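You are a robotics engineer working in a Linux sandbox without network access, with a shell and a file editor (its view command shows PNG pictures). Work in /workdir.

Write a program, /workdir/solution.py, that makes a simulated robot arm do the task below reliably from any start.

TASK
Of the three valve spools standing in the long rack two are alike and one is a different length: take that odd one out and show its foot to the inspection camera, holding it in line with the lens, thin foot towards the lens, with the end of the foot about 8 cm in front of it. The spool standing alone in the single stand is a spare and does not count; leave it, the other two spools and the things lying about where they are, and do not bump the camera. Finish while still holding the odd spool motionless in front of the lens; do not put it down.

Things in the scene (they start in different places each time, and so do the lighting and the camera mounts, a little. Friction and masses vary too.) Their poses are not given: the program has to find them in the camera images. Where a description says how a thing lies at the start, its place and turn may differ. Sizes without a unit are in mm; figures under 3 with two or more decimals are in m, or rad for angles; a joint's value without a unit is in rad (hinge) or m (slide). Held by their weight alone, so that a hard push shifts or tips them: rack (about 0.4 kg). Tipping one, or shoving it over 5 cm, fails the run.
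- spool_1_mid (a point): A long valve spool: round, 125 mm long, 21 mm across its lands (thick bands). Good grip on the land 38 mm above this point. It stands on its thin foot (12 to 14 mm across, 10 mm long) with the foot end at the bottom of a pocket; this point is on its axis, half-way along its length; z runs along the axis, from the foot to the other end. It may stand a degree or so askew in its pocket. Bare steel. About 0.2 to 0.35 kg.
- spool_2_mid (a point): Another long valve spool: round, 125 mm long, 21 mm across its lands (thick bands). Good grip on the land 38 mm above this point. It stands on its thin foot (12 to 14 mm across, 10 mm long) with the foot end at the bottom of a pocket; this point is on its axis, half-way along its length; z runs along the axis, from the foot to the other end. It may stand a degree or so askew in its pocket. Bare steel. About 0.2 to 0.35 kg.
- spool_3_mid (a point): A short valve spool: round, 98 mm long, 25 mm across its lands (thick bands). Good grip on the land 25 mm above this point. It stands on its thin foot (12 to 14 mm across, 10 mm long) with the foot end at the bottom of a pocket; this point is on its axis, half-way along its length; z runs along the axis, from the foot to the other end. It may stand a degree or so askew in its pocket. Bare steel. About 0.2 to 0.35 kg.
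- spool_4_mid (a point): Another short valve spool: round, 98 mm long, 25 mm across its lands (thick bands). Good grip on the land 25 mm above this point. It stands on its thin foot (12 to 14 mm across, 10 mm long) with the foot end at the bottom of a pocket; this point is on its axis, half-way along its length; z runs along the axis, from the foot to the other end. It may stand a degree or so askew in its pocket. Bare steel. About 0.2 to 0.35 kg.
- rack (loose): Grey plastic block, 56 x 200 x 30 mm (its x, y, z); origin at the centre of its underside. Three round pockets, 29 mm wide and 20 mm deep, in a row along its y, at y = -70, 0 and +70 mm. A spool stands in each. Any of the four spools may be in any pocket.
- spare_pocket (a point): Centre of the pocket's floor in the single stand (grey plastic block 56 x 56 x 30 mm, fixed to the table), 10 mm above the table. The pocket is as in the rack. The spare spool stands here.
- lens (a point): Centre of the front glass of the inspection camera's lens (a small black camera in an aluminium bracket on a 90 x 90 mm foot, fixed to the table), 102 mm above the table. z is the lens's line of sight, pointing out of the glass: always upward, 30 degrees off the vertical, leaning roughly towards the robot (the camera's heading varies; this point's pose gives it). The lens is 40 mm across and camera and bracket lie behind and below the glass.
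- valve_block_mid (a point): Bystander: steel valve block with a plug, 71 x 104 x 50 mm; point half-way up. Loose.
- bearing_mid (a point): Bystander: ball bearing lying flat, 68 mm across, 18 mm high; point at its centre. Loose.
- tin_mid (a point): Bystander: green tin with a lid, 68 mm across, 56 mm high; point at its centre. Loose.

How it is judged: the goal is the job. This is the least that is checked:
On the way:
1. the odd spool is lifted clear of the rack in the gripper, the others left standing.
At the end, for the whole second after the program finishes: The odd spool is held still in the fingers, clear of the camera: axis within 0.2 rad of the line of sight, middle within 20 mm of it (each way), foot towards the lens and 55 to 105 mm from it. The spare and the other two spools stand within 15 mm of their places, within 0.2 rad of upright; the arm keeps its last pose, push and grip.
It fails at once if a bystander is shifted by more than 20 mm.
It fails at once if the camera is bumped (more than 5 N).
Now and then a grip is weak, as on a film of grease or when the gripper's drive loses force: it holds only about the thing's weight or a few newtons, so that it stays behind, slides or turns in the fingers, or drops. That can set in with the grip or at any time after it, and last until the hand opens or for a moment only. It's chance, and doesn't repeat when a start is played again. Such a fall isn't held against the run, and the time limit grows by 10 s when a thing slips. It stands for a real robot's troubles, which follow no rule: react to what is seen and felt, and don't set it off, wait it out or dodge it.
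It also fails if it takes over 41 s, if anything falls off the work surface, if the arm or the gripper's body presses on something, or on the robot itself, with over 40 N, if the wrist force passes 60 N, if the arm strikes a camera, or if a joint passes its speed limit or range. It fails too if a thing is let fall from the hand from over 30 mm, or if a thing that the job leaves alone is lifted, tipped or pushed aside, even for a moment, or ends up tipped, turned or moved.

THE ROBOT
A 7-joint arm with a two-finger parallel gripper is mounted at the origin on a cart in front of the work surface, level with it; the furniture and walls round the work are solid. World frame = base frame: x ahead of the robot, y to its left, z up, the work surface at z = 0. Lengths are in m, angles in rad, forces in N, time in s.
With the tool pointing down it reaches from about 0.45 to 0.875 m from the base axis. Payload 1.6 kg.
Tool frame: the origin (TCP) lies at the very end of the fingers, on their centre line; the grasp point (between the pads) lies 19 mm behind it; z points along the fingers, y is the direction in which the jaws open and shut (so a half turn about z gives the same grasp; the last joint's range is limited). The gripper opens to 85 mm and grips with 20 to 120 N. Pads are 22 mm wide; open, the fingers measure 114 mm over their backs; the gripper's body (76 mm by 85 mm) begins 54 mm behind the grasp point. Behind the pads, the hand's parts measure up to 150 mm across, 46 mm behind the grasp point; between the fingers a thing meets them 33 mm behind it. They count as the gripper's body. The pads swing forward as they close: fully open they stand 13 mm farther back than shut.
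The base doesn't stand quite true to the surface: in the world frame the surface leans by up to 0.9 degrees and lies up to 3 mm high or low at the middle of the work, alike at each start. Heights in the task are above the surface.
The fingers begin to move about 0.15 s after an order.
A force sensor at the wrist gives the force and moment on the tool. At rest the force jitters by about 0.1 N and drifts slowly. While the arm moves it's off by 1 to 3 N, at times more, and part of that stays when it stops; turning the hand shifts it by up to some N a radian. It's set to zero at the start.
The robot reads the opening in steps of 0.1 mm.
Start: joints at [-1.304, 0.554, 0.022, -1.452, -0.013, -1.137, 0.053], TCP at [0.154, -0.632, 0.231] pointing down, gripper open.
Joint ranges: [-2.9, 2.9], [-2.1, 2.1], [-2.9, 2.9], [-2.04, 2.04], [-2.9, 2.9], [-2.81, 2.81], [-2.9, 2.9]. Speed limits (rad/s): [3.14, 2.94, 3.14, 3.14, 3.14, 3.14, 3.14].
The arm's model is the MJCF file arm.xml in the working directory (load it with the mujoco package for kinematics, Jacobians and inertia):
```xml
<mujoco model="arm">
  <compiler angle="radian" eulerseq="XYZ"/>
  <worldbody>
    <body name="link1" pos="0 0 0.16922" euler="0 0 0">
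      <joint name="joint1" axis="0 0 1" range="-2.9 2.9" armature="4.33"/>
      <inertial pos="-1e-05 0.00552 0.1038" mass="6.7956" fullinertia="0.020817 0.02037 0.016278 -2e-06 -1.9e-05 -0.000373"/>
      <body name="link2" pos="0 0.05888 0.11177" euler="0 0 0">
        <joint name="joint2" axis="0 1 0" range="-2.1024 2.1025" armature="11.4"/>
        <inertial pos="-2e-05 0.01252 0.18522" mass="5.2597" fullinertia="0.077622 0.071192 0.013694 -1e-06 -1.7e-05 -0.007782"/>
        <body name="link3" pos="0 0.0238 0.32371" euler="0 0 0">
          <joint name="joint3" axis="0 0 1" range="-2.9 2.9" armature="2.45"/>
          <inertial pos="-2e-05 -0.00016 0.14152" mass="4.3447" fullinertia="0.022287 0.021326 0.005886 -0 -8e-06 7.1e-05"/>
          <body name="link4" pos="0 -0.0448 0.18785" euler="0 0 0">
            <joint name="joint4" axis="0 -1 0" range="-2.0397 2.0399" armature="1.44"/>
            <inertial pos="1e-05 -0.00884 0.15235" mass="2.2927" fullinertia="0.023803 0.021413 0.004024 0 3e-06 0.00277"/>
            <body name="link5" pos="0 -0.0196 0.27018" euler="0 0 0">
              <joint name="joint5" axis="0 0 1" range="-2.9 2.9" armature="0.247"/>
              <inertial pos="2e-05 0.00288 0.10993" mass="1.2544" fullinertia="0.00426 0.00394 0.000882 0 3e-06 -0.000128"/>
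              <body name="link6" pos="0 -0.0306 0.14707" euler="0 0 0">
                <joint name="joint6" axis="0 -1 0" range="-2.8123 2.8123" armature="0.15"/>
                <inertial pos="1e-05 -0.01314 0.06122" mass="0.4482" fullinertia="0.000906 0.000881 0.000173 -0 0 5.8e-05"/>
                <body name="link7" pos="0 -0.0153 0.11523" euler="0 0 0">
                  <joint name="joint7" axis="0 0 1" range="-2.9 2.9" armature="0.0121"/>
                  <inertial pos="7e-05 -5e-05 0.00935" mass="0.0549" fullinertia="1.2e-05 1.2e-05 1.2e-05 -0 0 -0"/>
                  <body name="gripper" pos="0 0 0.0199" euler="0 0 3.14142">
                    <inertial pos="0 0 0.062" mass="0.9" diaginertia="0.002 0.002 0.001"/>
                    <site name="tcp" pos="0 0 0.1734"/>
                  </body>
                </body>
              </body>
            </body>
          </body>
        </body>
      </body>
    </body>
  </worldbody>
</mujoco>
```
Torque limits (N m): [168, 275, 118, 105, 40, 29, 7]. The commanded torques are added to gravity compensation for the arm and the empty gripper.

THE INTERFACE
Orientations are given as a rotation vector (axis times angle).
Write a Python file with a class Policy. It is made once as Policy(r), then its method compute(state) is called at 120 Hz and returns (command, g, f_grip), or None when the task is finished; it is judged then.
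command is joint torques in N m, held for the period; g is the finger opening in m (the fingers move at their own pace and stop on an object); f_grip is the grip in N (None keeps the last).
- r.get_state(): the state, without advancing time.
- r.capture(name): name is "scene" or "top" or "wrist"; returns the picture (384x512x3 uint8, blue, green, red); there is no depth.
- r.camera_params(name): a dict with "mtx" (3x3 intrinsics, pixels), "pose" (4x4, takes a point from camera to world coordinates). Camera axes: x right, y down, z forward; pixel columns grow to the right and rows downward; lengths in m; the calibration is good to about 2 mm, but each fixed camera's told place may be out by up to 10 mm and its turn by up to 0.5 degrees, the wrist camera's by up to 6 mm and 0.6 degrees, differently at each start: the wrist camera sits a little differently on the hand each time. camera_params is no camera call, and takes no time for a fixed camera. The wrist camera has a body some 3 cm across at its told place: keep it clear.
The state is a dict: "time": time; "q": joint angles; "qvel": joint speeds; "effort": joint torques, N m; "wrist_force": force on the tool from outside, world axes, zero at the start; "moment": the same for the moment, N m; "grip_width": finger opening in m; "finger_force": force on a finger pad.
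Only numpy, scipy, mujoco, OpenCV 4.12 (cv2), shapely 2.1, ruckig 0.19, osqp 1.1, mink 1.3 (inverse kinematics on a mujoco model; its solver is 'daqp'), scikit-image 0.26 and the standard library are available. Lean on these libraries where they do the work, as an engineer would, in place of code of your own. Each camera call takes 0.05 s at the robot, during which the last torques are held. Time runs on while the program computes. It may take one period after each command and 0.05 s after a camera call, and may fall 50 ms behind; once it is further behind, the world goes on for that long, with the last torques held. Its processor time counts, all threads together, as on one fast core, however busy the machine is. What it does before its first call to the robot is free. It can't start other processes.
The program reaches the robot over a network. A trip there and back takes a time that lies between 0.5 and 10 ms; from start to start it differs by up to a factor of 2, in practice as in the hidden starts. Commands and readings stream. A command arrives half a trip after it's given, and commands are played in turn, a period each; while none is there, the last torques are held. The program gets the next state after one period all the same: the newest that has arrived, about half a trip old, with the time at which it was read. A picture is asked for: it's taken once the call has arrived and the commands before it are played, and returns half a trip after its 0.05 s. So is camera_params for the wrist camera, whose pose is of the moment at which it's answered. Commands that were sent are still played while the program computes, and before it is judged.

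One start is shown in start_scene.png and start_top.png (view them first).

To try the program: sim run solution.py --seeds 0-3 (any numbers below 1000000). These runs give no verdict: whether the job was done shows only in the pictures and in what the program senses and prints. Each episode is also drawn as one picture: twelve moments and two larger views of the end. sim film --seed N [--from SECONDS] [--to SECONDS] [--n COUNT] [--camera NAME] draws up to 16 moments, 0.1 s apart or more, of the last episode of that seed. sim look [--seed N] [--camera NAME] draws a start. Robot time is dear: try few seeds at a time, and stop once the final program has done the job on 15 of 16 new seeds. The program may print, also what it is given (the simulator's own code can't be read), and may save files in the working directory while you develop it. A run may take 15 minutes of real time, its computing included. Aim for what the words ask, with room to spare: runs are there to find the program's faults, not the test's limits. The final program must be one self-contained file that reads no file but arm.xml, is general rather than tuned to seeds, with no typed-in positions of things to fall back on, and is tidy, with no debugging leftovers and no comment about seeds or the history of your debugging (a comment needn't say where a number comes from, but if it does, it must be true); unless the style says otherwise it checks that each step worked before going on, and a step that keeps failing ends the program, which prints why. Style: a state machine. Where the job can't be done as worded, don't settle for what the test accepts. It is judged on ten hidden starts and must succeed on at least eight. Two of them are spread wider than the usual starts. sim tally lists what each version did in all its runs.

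View /workdir/start_scene.png

View /workdir/start_top.png

```bash
cd /workdir; ls -la; sim --help; sim run --help; sim look --help; sim film --help; nproc; python -V
```

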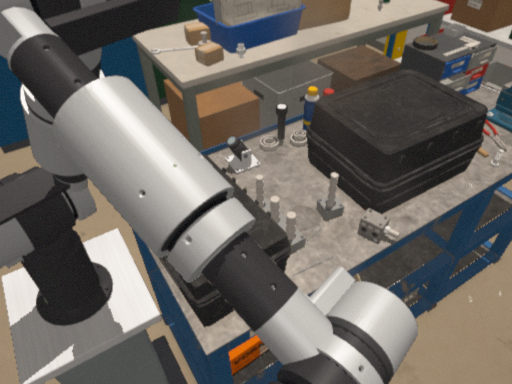

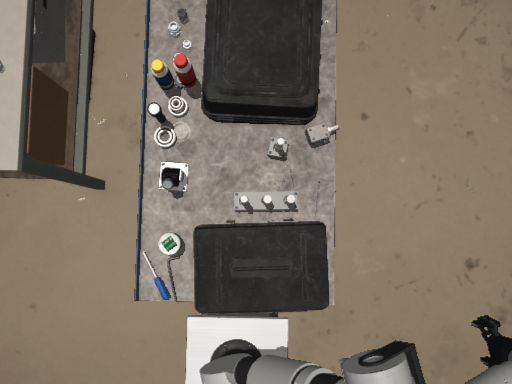

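```text
total 560
drwxr-xr-x  3 agent agent   4096 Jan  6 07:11 .
drwxr-xr-x 23 root  root    4096 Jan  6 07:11 ..
-rw-r--r--  1 agent agent   2410 Jan  1  1970 arm.xml
drwxr-xr-x  2 agent agent   4096 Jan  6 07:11 pics
-rw-r--r--  1 agent agent 330124 Jan  1  1970 start_scene.png
-rw-r--r--  1 agent agent 224787 Jan  1  1970 start_top.png
usage: sim [-h] {run,look,film,tally} ...

positional arguments:
  {run,look,film,tally}

options:
  -h, --help            show this help message and exit
usage: sim run [-h] [--seeds SEEDS] [--film] program

positional arguments:
  program

options:
  -h, --help     show this help message and exit
  --seeds SEEDS
  --film
usage: sim look [-h] [--seed SEED] [--camera CAMERA]

options:
  -h, --help       show this help message and exit
  --seed SEED
  --camera CAMERA
usage: sim film [-h] [--seed SEED] [--from START] [--to STOP] [--n N]
                [--camera CAMERA]

options:
  -h, --help       show this help message and exit
  --seed SEED
  --from START
  --to STOP
  --n N
  --camera CAMERA
4
Python 3.13.15
```

```bash
cd /workdir; for s in 0 1 2 3; do sim look --seed $s --camera top; done; sim look --seed 0 --camera wrist; sim look --seed 1; ls -la pics; sim tally
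```

```text
picture: /workdir/pics/look_1.png
picture: /workdir/pics/look_2.png
picture: /workdir/pics/look_3.png
picture: /workdir/pics/look_4.png
picture: /workdir/pics/look_5.png
picture: /workdir/pics/look_6.png
total 1428
drwxr-xr-x 2 agent agent   4096 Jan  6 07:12 .
drwxr-xr-x 3 agent agent   4096 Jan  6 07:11 ..
-rw-r--r-- 1 agent agent 220510 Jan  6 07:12 look_1.png
-rw-r--r-- 1 agent agent 218435 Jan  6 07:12 look_2.png
-rw-r--r-- 1 agent agent 223017 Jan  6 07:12 look_3.png
-rw-r--r-- 1 agent agent 220497 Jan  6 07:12 look_4.png
-rw-r--r-- 1 agent agent 232391 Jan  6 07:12 look_5.png
-rw-r--r-- 1 agent agent 328883 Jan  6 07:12 look_6.png
no runs yet
```

```bash
cd /workdir; for s in 4 5 6 7 8 9 10 11; do sim look --seed $s --camera top; done; python -c "
import cv2,numpy as np
ims=[cv2.imread(f'pics/look_{i}.png') for i in [1,2,3,4,7,8,9,10,11,12,13,14]]
print(ims[0].shape)
ims=[cv2.resize(i[60:330,110:370],None,fx=1.8,fy=1.8,interpolation=cv2.INTER_CUBIC) for i in ims]
cv2.imwrite('m.png',np.vstack([np.hstack(ims[k:k+4]) for k in (0,4,8)]))
cv2.imwrite('m2.png',np.hstack([cv2.imread(f'pics/look_{i}.png') for i in (5,6)]))
"
```

View /workdir/m.png

View /workdir/m2.png

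```text
picture: /workdir/pics/look_7.png
picture: /workdir/pics/look_8.png
picture: /workdir/pics/look_9.png
picture: /workdir/pics/look_10.png
picture: /workdir/pics/look_11.png
picture: /workdir/pics/look_12.png
picture: /workdir/pics/look_13.png
picture: /workdir/pics/look_14.png
(384, 512, 3)
```

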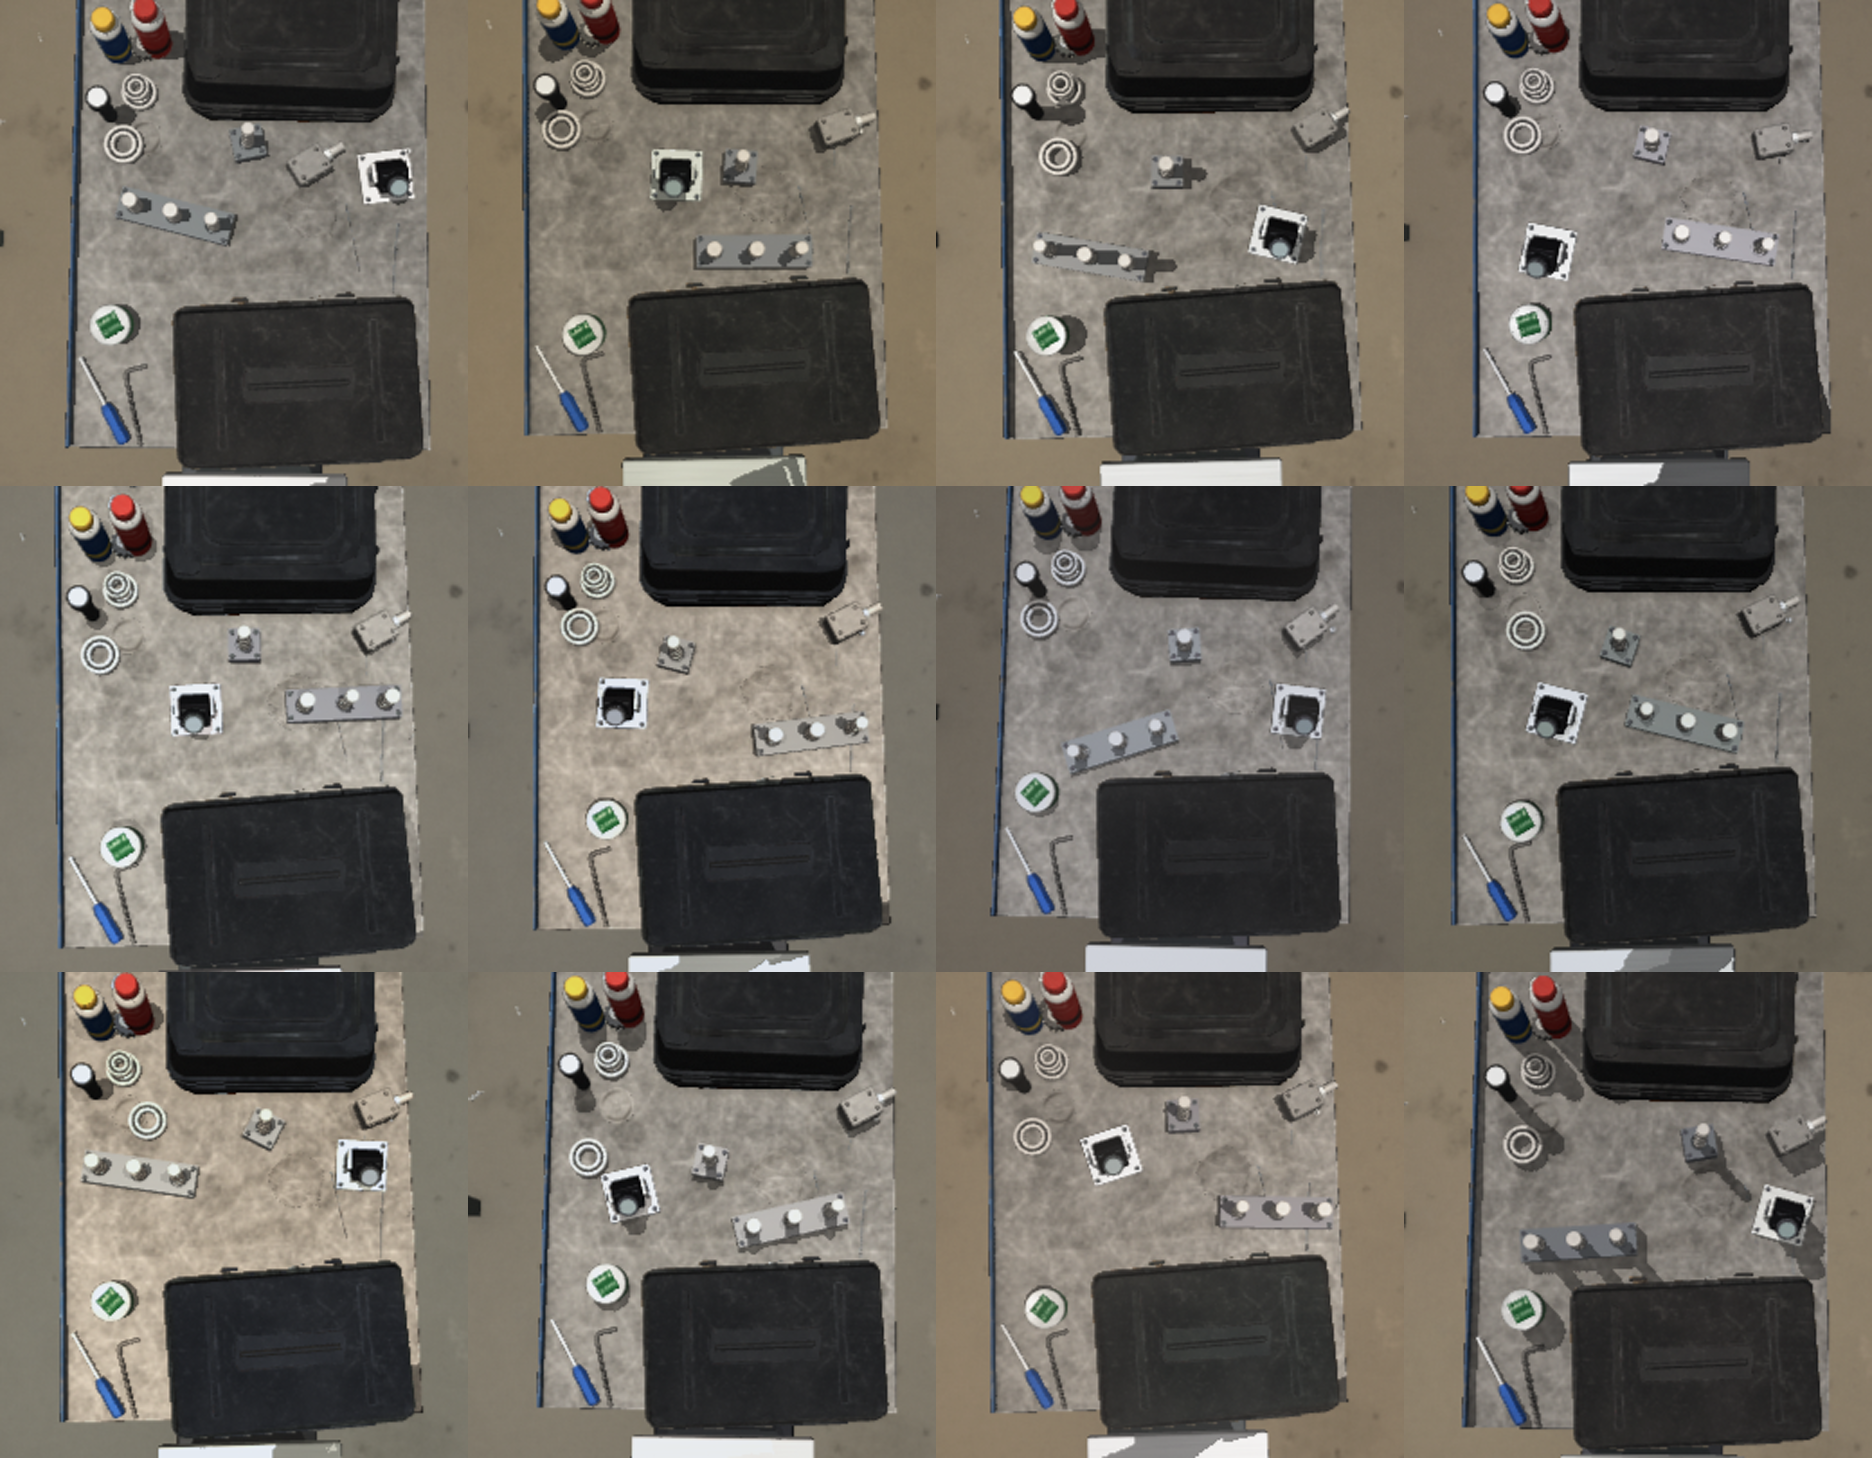

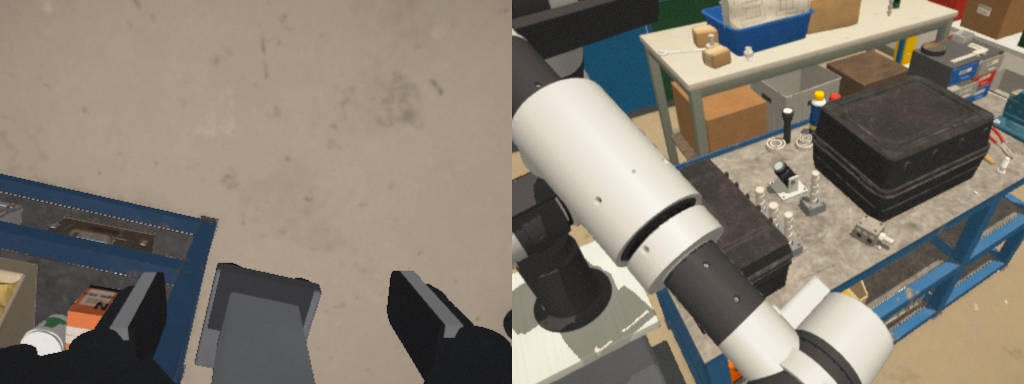

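```bash
cd /workdir; mkdir -p dev data; cat > dev/probe.py <<'E'
import numpy as np, cv2, pickle, mujoco, time
np.set_printoptions(precision=4,suppress=True)
class Policy:
    def __init__(s,r):
        s.r=r; s.n=0
        m=mujoco.MjModel.from_xml_path('arm.xml'); d=mujoco.MjData(m)
        st=r.get_state(); print(st)
        d.qpos[:]=st['q']; mujoco.mj_forward(m,d)
        T=np.eye(4); T[:3,:3]=d.site_xmat[0].reshape(3,3); T[:3,3]=d.site_xpos[0]; print(T)
        for c in ('scene','top','wrist'):
            p=r.camera_params(c); print(c,p)
        print(np.linalg.inv(T)@p['pose'])
    def compute(s,st):
        s.n+=1
        if s.n%5==0: print(st['time'],st['q'],st['qvel'],st['effort'],st['wrist_force'])
        if s.n>40: return None
        return np.zeros(7),0.085,None
E
sim run dev/probe.py --seeds 0
```

```text
seed 0: ran (1.63 s)
  peaks (forces smoothed over 0.04 s; joint_speed as a share of its limit): {'wrist_N': 0.06, 'joint_speed': 0.0}
  printed:
    {'time': 0.0, 'q': array([-1.3038,  0.5544,  0.0225, -1.4525, -0.0129, -1.1366,  0.0528]), 'qvel': array([-0.003 , -0.0012, -0.0025, -0.0001,  0.0014,  0.0046,  0.0005]), 'effort': array([  0.0261, -40.8304,  -1.5701,  12.7051,  -0.5328,   0.0052,
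             0.0474]), 'wrist_force': array([0., 0., 0.]), 'moment': array([-0.0019, -0.0012, -0.0029]), 'finger_force': 0.0, 'grip_width': 0.08542799999999999}
    [[ 0.2366 -0.9716 -0.0004  0.1537]
     [-0.9716 -0.2366  0.0017 -0.631 ]
     [-0.0017 -0.     -1.      0.2305]
     [ 0.      0.      0.      1.    ]]
    scene {'mtx': array([[395.0183,   0.    , 260.296 ],
           [  0.    , 395.0183, 185.9998],
           [  0.    ,   0.    ,   1.    ]]), 'pose': array([[ 0.8446, -0.3782,  0.3789,  0.1122],
           [-0.5341, -0.5461,  0.6454, -0.722 ],
           [-0.0371, -0.7475, -0.6633,  0.8121],
           [ 0.    ,  0.    ,  0.    ,  1.    ]])}
    top {'mtx': array([[440.2921,   0.    , 247.7267],
           [  0.    , 440.2921, 193.6695],
           [  0.    ,   0.    ,   1.    ]]), 'pose': array([[-0.0002, -0.9972,  0.0746,  0.457 ],
           [-1.    ,  0.0007,  0.0064,  0.0048],
           [-0.0065, -0.0746, -0.9972,  1.3976],
           [ 0.    ,  0.    ,  0.    ,  1.    ]])}
    wrist {'mtx': array([[372.8963,   0.    , 254.2061],
           [  0.    , 372.8963, 200.1665],
           [  0.    ,   0.    ,   1.    ]]), 'pose': array([[-0.9714, -0.2282, -0.0656,  0.176 ],
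           [-0.2374,  0.9327,  0.2716, -0.6971],
           [-0.0008,  0.2794, -0.9602,  0.373 ],
           [ 0.    ,  0.    ,  0.    ,  1.    ]])}
    [[ 0.0008 -0.9606 -0.2778  0.0692]
     [ 1.      0.001  -0.0005 -0.006 ]
     [ 0.0007 -0.2778  0.9606 -0.1427]
     [ 0.      0.      0.      1.    ]]
    0.0333 [-1.3038  0.5544  0.0225 -1.4525 -0.0129 -1.1366  0.0528] [ 0.0016  0.0004 -0.0009 -0.001   0.0004  0.0014  0.0018] [  0.0368 -40.8745  -1.5594  12.6642  -0.5581   0.0752  -0.0474] [ 0.0921  0.0341 -0.0962]
    0.075 [-1.3038  0.5544  0.0225 -1.4525 -0.0129 -1.1366  0.0528] [ 0.0036 -0.0009 -0.0018  0.0013  0.0001 -0.0009 -0.0033] [  0.1045 -40.7887  -1.6095  12.5676  -0.4879   0.0161   0.0284] [ 0.0078  0.0084 -0.0936]
    0.1167 [-1.3038  0.5543  0.0224 -1.4525 -0.0129 -1.1366  0.0528] [-0.0002 -0.0015 -0.0009  0.0031 -0.002  -0.0004 -0.0007] [  0.1764 -40.761   -1.6732  12.6981  -0.5345  -0.055    0.0406] [ 0.0488 -0.0065 -0.0754]
    0.1583 [-1.3038  0.5544  0.0225 -1.4525 -0.0129 -1.1366  0.0528] [-0.0012 -0.0041 -0.0005  0.0016 -0.0014 -0.0028  0.0015] [ -0.0137 -40.7951  -1.5402  12.6087  -0.4561  -0.0251   0.0146] [-0.0529  0.0092 -0.1051]
    0.2 [-1.3038  0.5544  0.0225 -1.4525 -0.0129 -1.1366  0.0528] [-0.0013 -0.0001 -0.0021 -0.0002  0.     -0.0017 -0.0014] [  0.0499 -40.8896  -1.595   12.5676  -0.5739   0.0046  -0.012 ] [-0.1285 -0.0115 -0.1472]
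    0.2417 [-1.3038  0.5544  0.0225 -1.4525 -0.0129 -1.1366  0.0528] [-0.0026  0.0018 -0.0012  0.0001 -0.0003  0.0021  0.0004] [  0.0569 -40.8181  -1.5804  12.6039  -0.4977  -0.0077   0.0184] [-0.0382 -0.0193 -0.0538]
    0.2833 [-1.3038  0.5544  0.0225 -1.4525 -0.0129 -1.1366  0.0528] [-0.0004  0.0022 -0.0003  0.0016 -0.002  -0.0008  0.0022] [  0.0647 -40.8191  -1.6761  12.6199  -0.5217  -0.0335  -0.1148] [-0.007  -0.1236 -0.0321]
    0.325 [-1.3038  0.5544  0.0225 -1.4525 -0.0129 -1.1366  0.0528] [-0.0005  0.0008 -0.002   0.0018  0.0016  0.002   0.0039] [  0.0209 -40.7804  -1.5973  12.6173  -0.5934   0.0485  -0.0285] [-0.0608 -0.0009 -0.0307]
seed 0 drawn, picture: /workdir/pics/film_1_0.png
1 run
```

```bash
cd /workdir; cat > dev/base.py <<'E'
import numpy as np, cv2, mujoco, mink, ruckig, pickle, time
from scipy.interpolate import CubicSpline
from scipy.spatial.transform import Rotation, Slerp
np.set_printoptions(precision=4,suppress=True,linewidth=200)
DT=1/120
def pose(R,p):
    T=np.eye(4);T[:3,:3]=R;T[:3,3]=p;return T
def down(yaw):
    c,s=np.cos(yaw),np.sin(yaw)
    return np.array([[c,s,0],[s,-c,0],[0,0,-1.]])
class Arm:
    def __init__(s,q):
        s.m=mujoco.MjModel.from_xml_path('arm.xml'); s.d=mujoco.MjData(s.m)
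        s.cfg=mink.Configuration(s.m)
        s.task=mink.FrameTask('tcp','site',1.0,0.5,lm_damping=1e-3)
        s.post=mink.PostureTask(s.m,cost=np.array([0,0,1,0,0.3,0,0])*0.01); s.post.set_target(np.zeros(7))
        s.lim=[mink.ConfigurationLimit(s.m,min_distance_from_limits=0.05)]
        s.ref=q.copy(); s.I=np.zeros(7); s.M=np.zeros((7,7))
    def fk(s,q):
        s.d.qpos[:]=q; mujoco.mj_kinematics(s.m,s.d)
        return pose(s.d.site_xmat[0].reshape(3,3),s.d.site_xpos[0])
    def ik(s,T,q):
        s.cfg.update(q); s.task.set_target(mink.SE3.from_matrix(T))
        for i in range(40):
            v=mink.solve_ik(s.cfg,[s.task,s.post],1.0,'daqp',damping=1e-5,limits=s.lim)
            v*=min(1,0.4/max(abs(v).max(),1e-9))
            s.cfg.integrate_inplace(v,1.0)
            if abs(v).max()<1e-3: break
        return s.cfg.q
    def torque(s,st,q,v,a):
        d=s.d; d.qpos[:]=q; d.qvel[:]=v; d.qacc[:]=a
        s.m.opt.gravity[:]=0
        mujoco.mj_inverse(s.m,d); ff=d.qfrc_inverse.copy()
        mujoco.mj_fullM(s.m,d,s.M) if False else None
        e=q-st['q']; ev=v-st['qvel']
        KP=np.array([3500,6000,1800,1500,250,170,20.]);KD=np.array([280,480,130,120,15,11,.7])
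        s.I=np.clip(s.I+KP*e*DT*5,-np.array([15,15,10,10,4,4,1.5]),np.array([15,15,10,10,4,4,1.5]))
        return ff+KP*e+KD*ev+s.I
def profile(dist,v,a,j):
    n=len(dist); inp=ruckig.InputParameter(n); inp.current_position=[0]*n; inp.target_position=list(dist)
    inp.max_velocity=list(v);inp.max_acceleration=list(a);inp.max_jerk=list(j); inp.synchronization=ruckig.Synchronization.Phase
    tr=ruckig.Trajectory(n); ruckig.Ruckig(n).calculate(inp,tr); return tr
class Base:
    def __init__(s,r):
        s.r=r; s.st=r.get_state(); s.arm=Arm(s.st['q']); s.g=0.085; s.f=None; s.gen=s.run(); s.log=[]; s.shots=[]
    def compute(s,st):
        s.st=st
        try: q,v,a=next(s.gen)
        except StopIteration: return None
        t=s.arm.torque(st,q,v,a)
        s.log.append(np.r_[st['time'],q,v,st['q'],st['qvel'],t,s.arm.I,st['wrist_force'],st['moment'],st['grip_width'],st['finger_force']])
        return t,s.g,s.f
    def hold(s,T):
        for i in range(int(T/DT)): yield s.arm.ref,np.zeros(7),np.zeros(7)
    def movej(s,T,k=1):
        q0=s.arm.ref; q1=s.arm.ik(T,q0)
        tr=profile(q1-q0,k*np.array([1.2,1.2,1.2,1.5,1.8,1.8,2.2]),k*np.array([2.5,2.5,2.5,3,5,5,6]),np.array([12,12,12,15,25,25,30]))
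        yield from s.hold(DT*1.1)
        for t in np.arange(0,tr.duration,DT):
            p,v,a=map(np.array,tr.at_time(t)); yield q0+p,v,a
        s.arm.ref=q1
    def shot(s,name):
        im=s.r.capture(name); p=s.r.camera_params(name); q=s.r.get_state()['q']
        s.shots.append(dict(name=name,im=im,K=p['mtx'],pose=p['pose'],tcp=s.arm.fk(q),q=q,w=s.st['grip_width']))
        return s.shots[-1]
E
python - <<'E'
import sys; sys.path.insert(0,'dev')
from base import *
q=np.array([-1.304, 0.554, 0.022, -1.452, -0.013, -1.137, 0.053])
a=Arm(q); print(mujoco.__version__)
for p in [(0.62,0,0.35),(0.52,0.0,0.3),(0.52,0,0.08),(0.7,.2,.3),(0.5,0,0.2)]:
    t=time.time();q1=a.ik(pose(down(0),p),q);print(q1,a.fk(q1)[:3,3],time.time()-t)
    a.d.qpos[:]=q1; mujoco.mj_forward(a.m,a.d)
    M=np.zeros((7,7))
    for i in range(7): mujoco.mj_mulM(a.m,a.d,M[i],np.eye(7)[i])
    KP=np.array([3500,6000,1800,1500,250,170,20.]);KD=np.array([280,480,130,120,15,11,.7])
    print(np.diag(M), np.linalg.eigvals(np.linalg.solve(M,np.diag(KD))))
E
```

```text
3.10.0
[ 0.0445  0.4263  0.0001 -1.3575 -0.0001 -1.3578  0.0448] [0.62 0.   0.35] 0.0012989044189453125
[ 5.9222 14.5991  3.0477  2.0218  0.2894  0.1904  0.0131] [35.8704 32.2179 66.5139 52.3562 53.3928 56.772  56.1825]
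[ 0.053   0.2696  0.0001 -1.7092 -0.     -1.1628  0.0534] [ 0.52 -0.    0.3 ] 0.0010025501251220703
[ 5.3851 14.1153  3.0319  2.0546  0.285   0.1904  0.0131] [33.641  38.0308 66.8557 58.9011 50.7099 53.3501 56.4812]
[ 0.053   0.5432  0.0002 -1.9414 -0.0002 -0.657   0.0535] [0.52 0.   0.08] 0.0006680488586425781
[ 5.7421 13.8847  3.0218  2.1244  0.2666  0.1904  0.0131] [34.2597 38.2238 69.357  48.1827 53.283  56.0292 58.6303]
[ 0.3162  0.668   0.0001 -1.0813 -0.0001 -1.3923  0.3165] [0.7 0.2 0.3] 0.0007112026214599609
[ 6.7562 14.9936  2.9927  2.0158  0.2899  0.1904  0.0131] [33.8464 31.0773 67.0812 56.3491 53.6826 53.4167 53.1055]
[ 0.0551  0.337   0.0002 -1.892  -0.0001 -0.9126  0.0555] [ 0.5 -0.   0.2] 0.0006167888641357422
[ 5.3968 13.9009  3.0017  2.0925  0.2765  0.1904  0.0131] [34.2618 38.8969 68.0679 49.2281 53.3093 58.374  57.3178]
```

```bash
cd /workdir; sed -i 's/KP=np.array(\[3500.*/KP=np.array([3000,6000,1300,1100,170,120,12.]);KD=np.array([220,460,95,85,11,8,.6])/' dev/base.py
cat > dev/t1.py <<'E'
class Policy(Base):
    def run(s):
        s.shot('top')
        yield from s.movej(pose(down(-0.9),(0.42,-0.48,0.34)))
        P=[(down(0),(0.62,0,0.32)),(down(1.57),(0.605,0.145,0.22)),(down(0),(0.605,0.145,0.2)),(down(-1.57),(0.605,0.145,0.22)),
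           (down(0),(0.65,-0.23,0.22)),(down(-1.2),(0.65,-0.2,0.22))]
        for i,(R,p) in enumerate(P):
            yield from s.movej(pose(R,p)); yield from s.hold(0.3); s.shot('wrist')
            if i==0: s.shot('scene')
        s.g=0.045
        yield from s.hold(0.8); s.shot('wrist')
        pickle.dump((s.shots,np.array(s.log)),open('data/t1.pkl','wb'))
E
cat dev/base.py dev/t1.py > dev/run.py; sim run dev/run.py --seeds 0
python - <<'E'
import pickle,numpy as np,cv2
np.set_printoptions(precision=4,suppress=True,linewidth=200)
S,L=pickle.load(open('data/t1.pkl','rb'))
ims=[cv2.resize(s['im'],None,fx=1.3,fy=1.3,interpolation=cv2.INTER_CUBIC) for s in S]
cv2.imwrite('m.png',np.vstack([np.hstack(ims[k:k+3]) for k in (0,3,6)]))
for s in S:
    if s['name']=='wrist': print((np.linalg.inv(s['tcp'])@s['pose'])[:3].ravel())
for r in L[::25]: print(r[0].round(2),(r[1:8]-r[15:22])*1e3,r[36:43].round(2),r[43:46].round(1))
E
```

View /workdir/m.png

```text
seed 0: ran (13.39 s)
  peaks (forces smoothed over 0.04 s; joint_speed as a share of its limit): {'wrist_N': 1.59, 'joint_speed': 0.68}
seed 0 drawn, picture: /workdir/pics/film_2_0.png
1 run
[ 0.0008 -0.9606 -0.2778  0.0692  1.      0.001  -0.0005 -0.006   0.0008 -0.2778  0.9606 -0.1427]
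[ 0.0008 -0.9606 -0.2778  0.0692  1.      0.001  -0.0005 -0.006   0.0007 -0.2778  0.9606 -0.1427]
[ 0.0008 -0.9606 -0.2778  0.0692  1.      0.001  -0.0005 -0.0061  0.0008 -0.2778  0.9606 -0.1427]
[ 0.0008 -0.9606 -0.2778  0.0692  1.      0.001  -0.0005 -0.006   0.0008 -0.2778  0.9606 -0.1427]
[ 0.0008 -0.9606 -0.2778  0.0692  1.      0.001  -0.0005 -0.006   0.0008 -0.2778  0.9606 -0.1427]
[ 0.0008 -0.9606 -0.2778  0.0692  1.      0.001  -0.0005 -0.006   0.0007 -0.2778  0.9606 -0.1427]
[ 0.0008 -0.9606 -0.2778  0.0692  1.      0.001  -0.0005 -0.006   0.0008 -0.2778  0.9607 -0.1427]
0.0 [0. 0. 0. 0. 0. 0. 0.] [0. 0. 0. 0. 0. 0. 0.] [0. 0. 0.]
0.26 [ 1.1682 -0.667  -0.6214  1.2698  0.4706 -2.5965  1.2679] [ 2.29 -2.   -0.17  0.71  0.02 -0.14  0.  ] [-1.7  0.1 -0.8]
0.47 [ 0.4517 -0.1493 -0.7696  0.3512  3.0032 -1.0424  6.6953] [ 4.61 -4.61 -1.59  1.66  0.31 -0.38  0.06] [-1.3 -0.6 -0.6]
0.68 [ 0.2534  0.0025 -0.1759  0.0961  0.9935 -0.3069  1.7881] [ 5.65 -5.05 -2.07  1.84  0.68 -0.46  0.11] [-2.4  0.5  0.4]
0.88 [-0.0262  0.0388  0.0048 -0.0089  0.2522  0.0769  0.0845] [ 5.9  -4.65 -2.18  1.87  0.76 -0.47  0.12] [-1.1  0.1 -0.2]
1.09 [-0.275   0.0518  0.0199 -0.0418 -0.023   0.2758 -0.2859] [ 5.43 -4.6  -2.09  1.83  0.78 -0.44  0.12] [-1.4  0.4 -0. ]
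1.3 [-0.1957  0.0268  0.0494 -0.3269 -0.0059  0.4333 -0.3558] [ 4.4  -4.52 -2.07  1.72  0.78 -0.41  0.11] [-2.8 -0.7 -0.1]
1.51 [ 0.1689  0.0399  0.1063 -2.112   0.0211  4.3896 -3.5503] [ 4.47 -4.57 -1.97 -0.16  0.78 -0.15  0.09] [-2.1 -1.  -0.4]
1.72 [  0.4511  -0.0546   0.0783  -0.5198   0.0147   1.9365 -11.5047] [ 5.52 -4.49 -1.85 -1.56  0.78  0.3  -0.  ] [-1.9  0.  -0.4]
1.92 [ 0.3426 -0.0301 -0.0118 -0.0496 -0.0317  0.3635 -3.6696] [ 6.73 -4.74 -1.81 -1.81  0.77  0.41 -0.1 ] [-0.7 -0.5 -0.1]
2.13 [-0.0607  0.0716 -0.0864  0.0735 -0.087   0.0387 -0.6856] [ 7.07 -4.51 -1.87 -1.8   0.76  0.43 -0.12] [-3.5  0.3  0.6]
2.34 [-0.3578 -0.0454 -0.0553  0.0078 -0.0958 -0.1368  0.1021] [ 6.53 -4.69 -1.96 -1.78  0.75  0.42 -0.12] [-3.3  0.3 -0.5]
2.55 [-0.3665  0.0447  0.0007  0.0988 -0.0627 -0.0551  0.2285] [ 5.23 -4.5  -2.   -1.76  0.73  0.41 -0.12] [-3.9 -1.7 -0.3]
2.76 [-0.334   0.0684  0.0146  0.0916 -0.0441 -0.0564  0.2532] [ 4.16 -4.12 -1.97 -1.65  0.72  0.4  -0.11] [-3.7 -2.  -0.2]
3.08 [-0.0702  0.1433  0.0334  0.0183 -0.0414  0.1407 -0.4442] [ 3.19 -3.64 -1.94 -1.55  0.72  0.4  -0.11] [-3.8 -2.2 -0. ]
3.28 [ 0.2296  0.9341  0.0819 -0.1922 -0.0234  0.132  -5.6919] [ 3.78  1.45 -1.86 -1.7   0.71  0.41 -0.14] [-3.6 -3.4  0.1]
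3.49 [ 0.1636  0.1109  0.0656 -0.024  -0.0384  0.2284 -9.7333] [ 4.27  4.39 -1.77 -1.8   0.7   0.44 -0.25] [-3.9 -3.2 -0.8]
3.7 [ 0.0767  0.052   0.045  -0.0681 -0.0725  0.0801 -3.8668] [ 4.69  4.85 -1.7  -1.85  0.69  0.46 -0.34] [-3.5 -5.8  0.2]
3.91 [-0.0807  0.0108  0.0501 -0.0132 -0.1018 -0.1393  5.4529] [ 4.69  4.97 -1.65 -1.84  0.68  0.46 -0.33] [-2.  -5.6 -1. ]
4.12 [-0.1172 -0.0113  0.0698 -0.0103 -0.0889 -0.2681  9.3989] [ 4.42  4.89 -1.58 -1.83  0.66  0.44 -0.22] [-2.  -6.7 -0.2]
4.32 [-0.1614 -0.0887  0.074   0.0882 -0.0709 -0.2377  8.7825] [ 3.98  4.5  -1.48 -1.77  0.64  0.4  -0.11] [-2.  -6.5 -0.3]
4.59 [-0.1454 -0.082   0.0843  0.0958 -0.0983 -0.2347  9.1391] [ 3.48  3.99 -1.36 -1.67  0.63  0.37 -0.  ] [-1.9 -6.5 -0.3]
4.8 [-0.1521  0.0741  0.0665 -0.0606 -0.0747  0.2794  8.5417] [ 2.98  4.13 -1.25 -1.67  0.61  0.38  0.11] [-2.7 -6.6 -0.4]
5.01 [-0.1178  0.0721  0.0111  0.0671 -0.0424  0.0651 10.5466] [ 2.56  4.51 -1.19 -1.72  0.6   0.41  0.23] [-2.5 -6.2  0.1]
5.22 [-0.0743 -0.02   -0.0526  0.0058 -0.0154  0.0767  5.0354] [ 2.28  4.68 -1.22 -1.71  0.59  0.41  0.33] [-3.1 -5.2  0.1]
5.42 [-0.0222 -0.01   -0.1372  0.0469  0.0177 -0.0458 -0.6834] [ 2.15  4.38 -1.35 -1.71  0.59  0.41  0.36] [-4.4 -2.7 -0.5]
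5.63 [ 0.0204  0.0255 -0.1608 -0.0147  0.0539 -0.0577 -8.4388] [ 2.15  4.56 -1.55 -1.69  0.6   0.4   0.3 ] [-4.5 -1.6 -0.2]
5.84 [ 0.0207 -0.0205 -0.1906  0.0139  0.0532 -0.0258 -8.7921] [ 2.18  4.44 -1.79 -1.7   0.61  0.4   0.18] [-3.8 -1.8 -0.1]
6.05 [ 0.0143 -0.0154 -0.1926  0.0436  0.0628 -0.1095 -8.7766] [ 2.22  4.37 -2.03 -1.68  0.62  0.4   0.07] [-3.9 -1.8 -0.1]
6.31 [ 0.0018 -0.1016 -0.0558  0.1219  0.0606 -0.306  -0.8411] [ 2.27  4.18 -2.25 -1.64  0.63  0.38 -0.02] [-4.  -1.8 -0.1]
6.52 [ 0.0236 -1.1152  0.1449  2.0792  0.0482 -4.1471 13.4047] [ 2.29 -0.09 -2.11 -0.55  0.64  0.15  0.12] [-4.5 -2.1 -0.9]
6.72 [ 0.0169 -0.2529  0.1551  0.8379  0.0494 -1.9314 10.2516] [ 2.31 -4.22 -1.92  1.3   0.65 -0.29  0.27] [-2.2 -0.6  0.1]
6.93 [-0.0193 -0.0011  0.1547  0.1228  0.0503 -0.2829  3.0562] [ 2.33 -4.65 -1.72  1.72  0.66 -0.4   0.35] [-1.3  0.3  0.4]
7.14 [-0.0072  0.0167  0.1448 -0.0392  0.0538 -0.068  -3.6634] [ 2.34 -4.49 -1.51  1.7   0.67 -0.41  0.35] [-0.2  0.5  0.7]
7.35 [ 0.007   0.0591  0.1577  0.0475  0.0406  0.0599 -9.6234] [ 2.35 -4.6  -1.3   1.7   0.68 -0.41  0.26] [ 0.8 -0.3 -0. ]
7.56 [-0.0042  0.0164  0.161  -0.0298  0.0563  0.0435 -8.8058] [ 2.38 -4.48 -1.09  1.69  0.69 -0.4   0.14] [ 0.8 -0.3 -0.4]
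7.77 [ 0.0131  0.0333  0.1588  0.0027  0.0493  0.0754 -8.8082] [ 2.4  -4.38 -0.88  1.67  0.7  -0.4   0.03] [ 0.8 -0.3 -0.3]
8.03 [-1.7607  1.1178  0.0991  0.0159  0.0272 -0.1388 -8.4188] [-0.34 -1.79 -0.71  1.71  0.7  -0.41 -0.08] [ 0.3  0.6 -0.4]
8.24 [ -0.5784   0.4631   0.1     -0.0228   0.0273  -0.0755 -10.334 ] [-3.86  3.82 -0.57  1.73  0.71 -0.41 -0.2 ] [0.1 1.2 0.2]
8.45 [-0.2606  0.0038  0.1344  0.0487  0.0656  0.0089 -7.0935] [-4.96  4.66 -0.41  1.78  0.72 -0.42 -0.31] [-2.4  0.1  0.3]
8.66 [-0.0877  0.0435  0.1383  0.0347  0.0558  0.0128 -1.6235] [-5.61  4.89 -0.22  1.84  0.73 -0.42 -0.36] [-1.8 -2.4 -1.3]
8.87 [ 0.0858 -0.0227  0.1537 -0.0065  0.0607 -0.0006 -0.1865] [-5.66  5.1  -0.03  1.86  0.74 -0.42 -0.37] [-3.9 -0.9 -1.6]
9.07 [ 0.1263 -0.0124  0.1793  0.0236  0.0806  0.0033  4.9442] [-5.26  4.85  0.21  1.86  0.75 -0.42 -0.35] [-4.1 -3.1  0.1]
9.28 [ 0.1582  0.0367  0.1711 -0.0897  0.0741  0.1364  9.757 ] [-4.79  4.8   0.46  1.82  0.76 -0.41 -0.25] [-3.9 -2.5  0.1]
9.49 [ 0.2503 -0.0341  0.1318 -0.0568  0.0566  0.0569  8.837 ] [-4.17  4.82  0.65  1.73  0.78 -0.4  -0.13] [-3.8 -1.8 -0.3]
9.75 [ 0.2694 -0.072   0.1242 -0.0456  0.0685  0.042   8.8278] [-3.37  4.48  0.83  1.66  0.79 -0.4  -0.02] [-3.8 -2.  -0.2]
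9.96 [ 1.5628 -0.699   0.1515 -1.1793  0.0555  0.5235  8.2212] [-1.33  2.9   1.02  1.24  0.8  -0.38  0.09] [-4.5 -2.2 -0.5]
10.17 [ 0.7046 -0.5859  0.1444 -1.426   0.0822  3.4375 10.4386] [ 2.92 -2.88  1.22 -0.88  0.81 -0.15  0.21] [-3.8 -0.3 -0.6]
10.38 [ 0.104  -0.0508  0.1449 -0.2556  0.0495  2.0297  6.3343] [ 3.77 -4.48  1.41 -1.67  0.82  0.28  0.32] [-2.2 -0.5 -0.7]
10.58 [-0.0386  0.061   0.1442  0.0046  0.0512  0.3255 -3.9851] [ 3.86 -4.56  1.59 -1.75  0.83  0.39  0.33] [-1.1  0.   0.4]
10.79 [-0.042  -0.0021  0.1428 -0.0157  0.0472 -0.0395 -9.4998] [ 3.84 -4.34  1.78 -1.77  0.84  0.4   0.24] [-1.1 -0.2  0.1]
11.0 [-0.0449  0.0343  0.1564  0.025   0.0339 -0.0003 -8.7107] [ 3.65 -4.24  1.97 -1.74  0.85  0.4   0.13] [-0.5  0.2 -0.2]
11.27 [-0.0524  0.0418  0.0363  0.0326  0.0622  0.0089 -8.7013] [ 3.46 -4.02  2.05 -1.68  0.86  0.4   0.02] [-0.7  0.1 -0.1]
11.48 [-0.0585  0.0373  0.0054  0.047   0.0615 -0.0081 -4.9269] [ 3.27 -3.79  2.08 -1.63  0.87  0.4  -0.08] [-0.6  0.1 -0.6]
11.68 [-0.0731  0.0309  0.0129  0.0558  0.0479 -0.008  -0.8853] [ 3.07 -3.56  2.11 -1.58  0.88  0.4  -0.11] [-0.6  0.1 -0.2]
11.89 [-0.0595  0.0418  0.0134  0.0432  0.0636  0.0006 -0.1498] [ 2.86 -3.36  2.14 -1.53  0.88  0.4  -0.11] [-0.4  0.  -0.3]
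```

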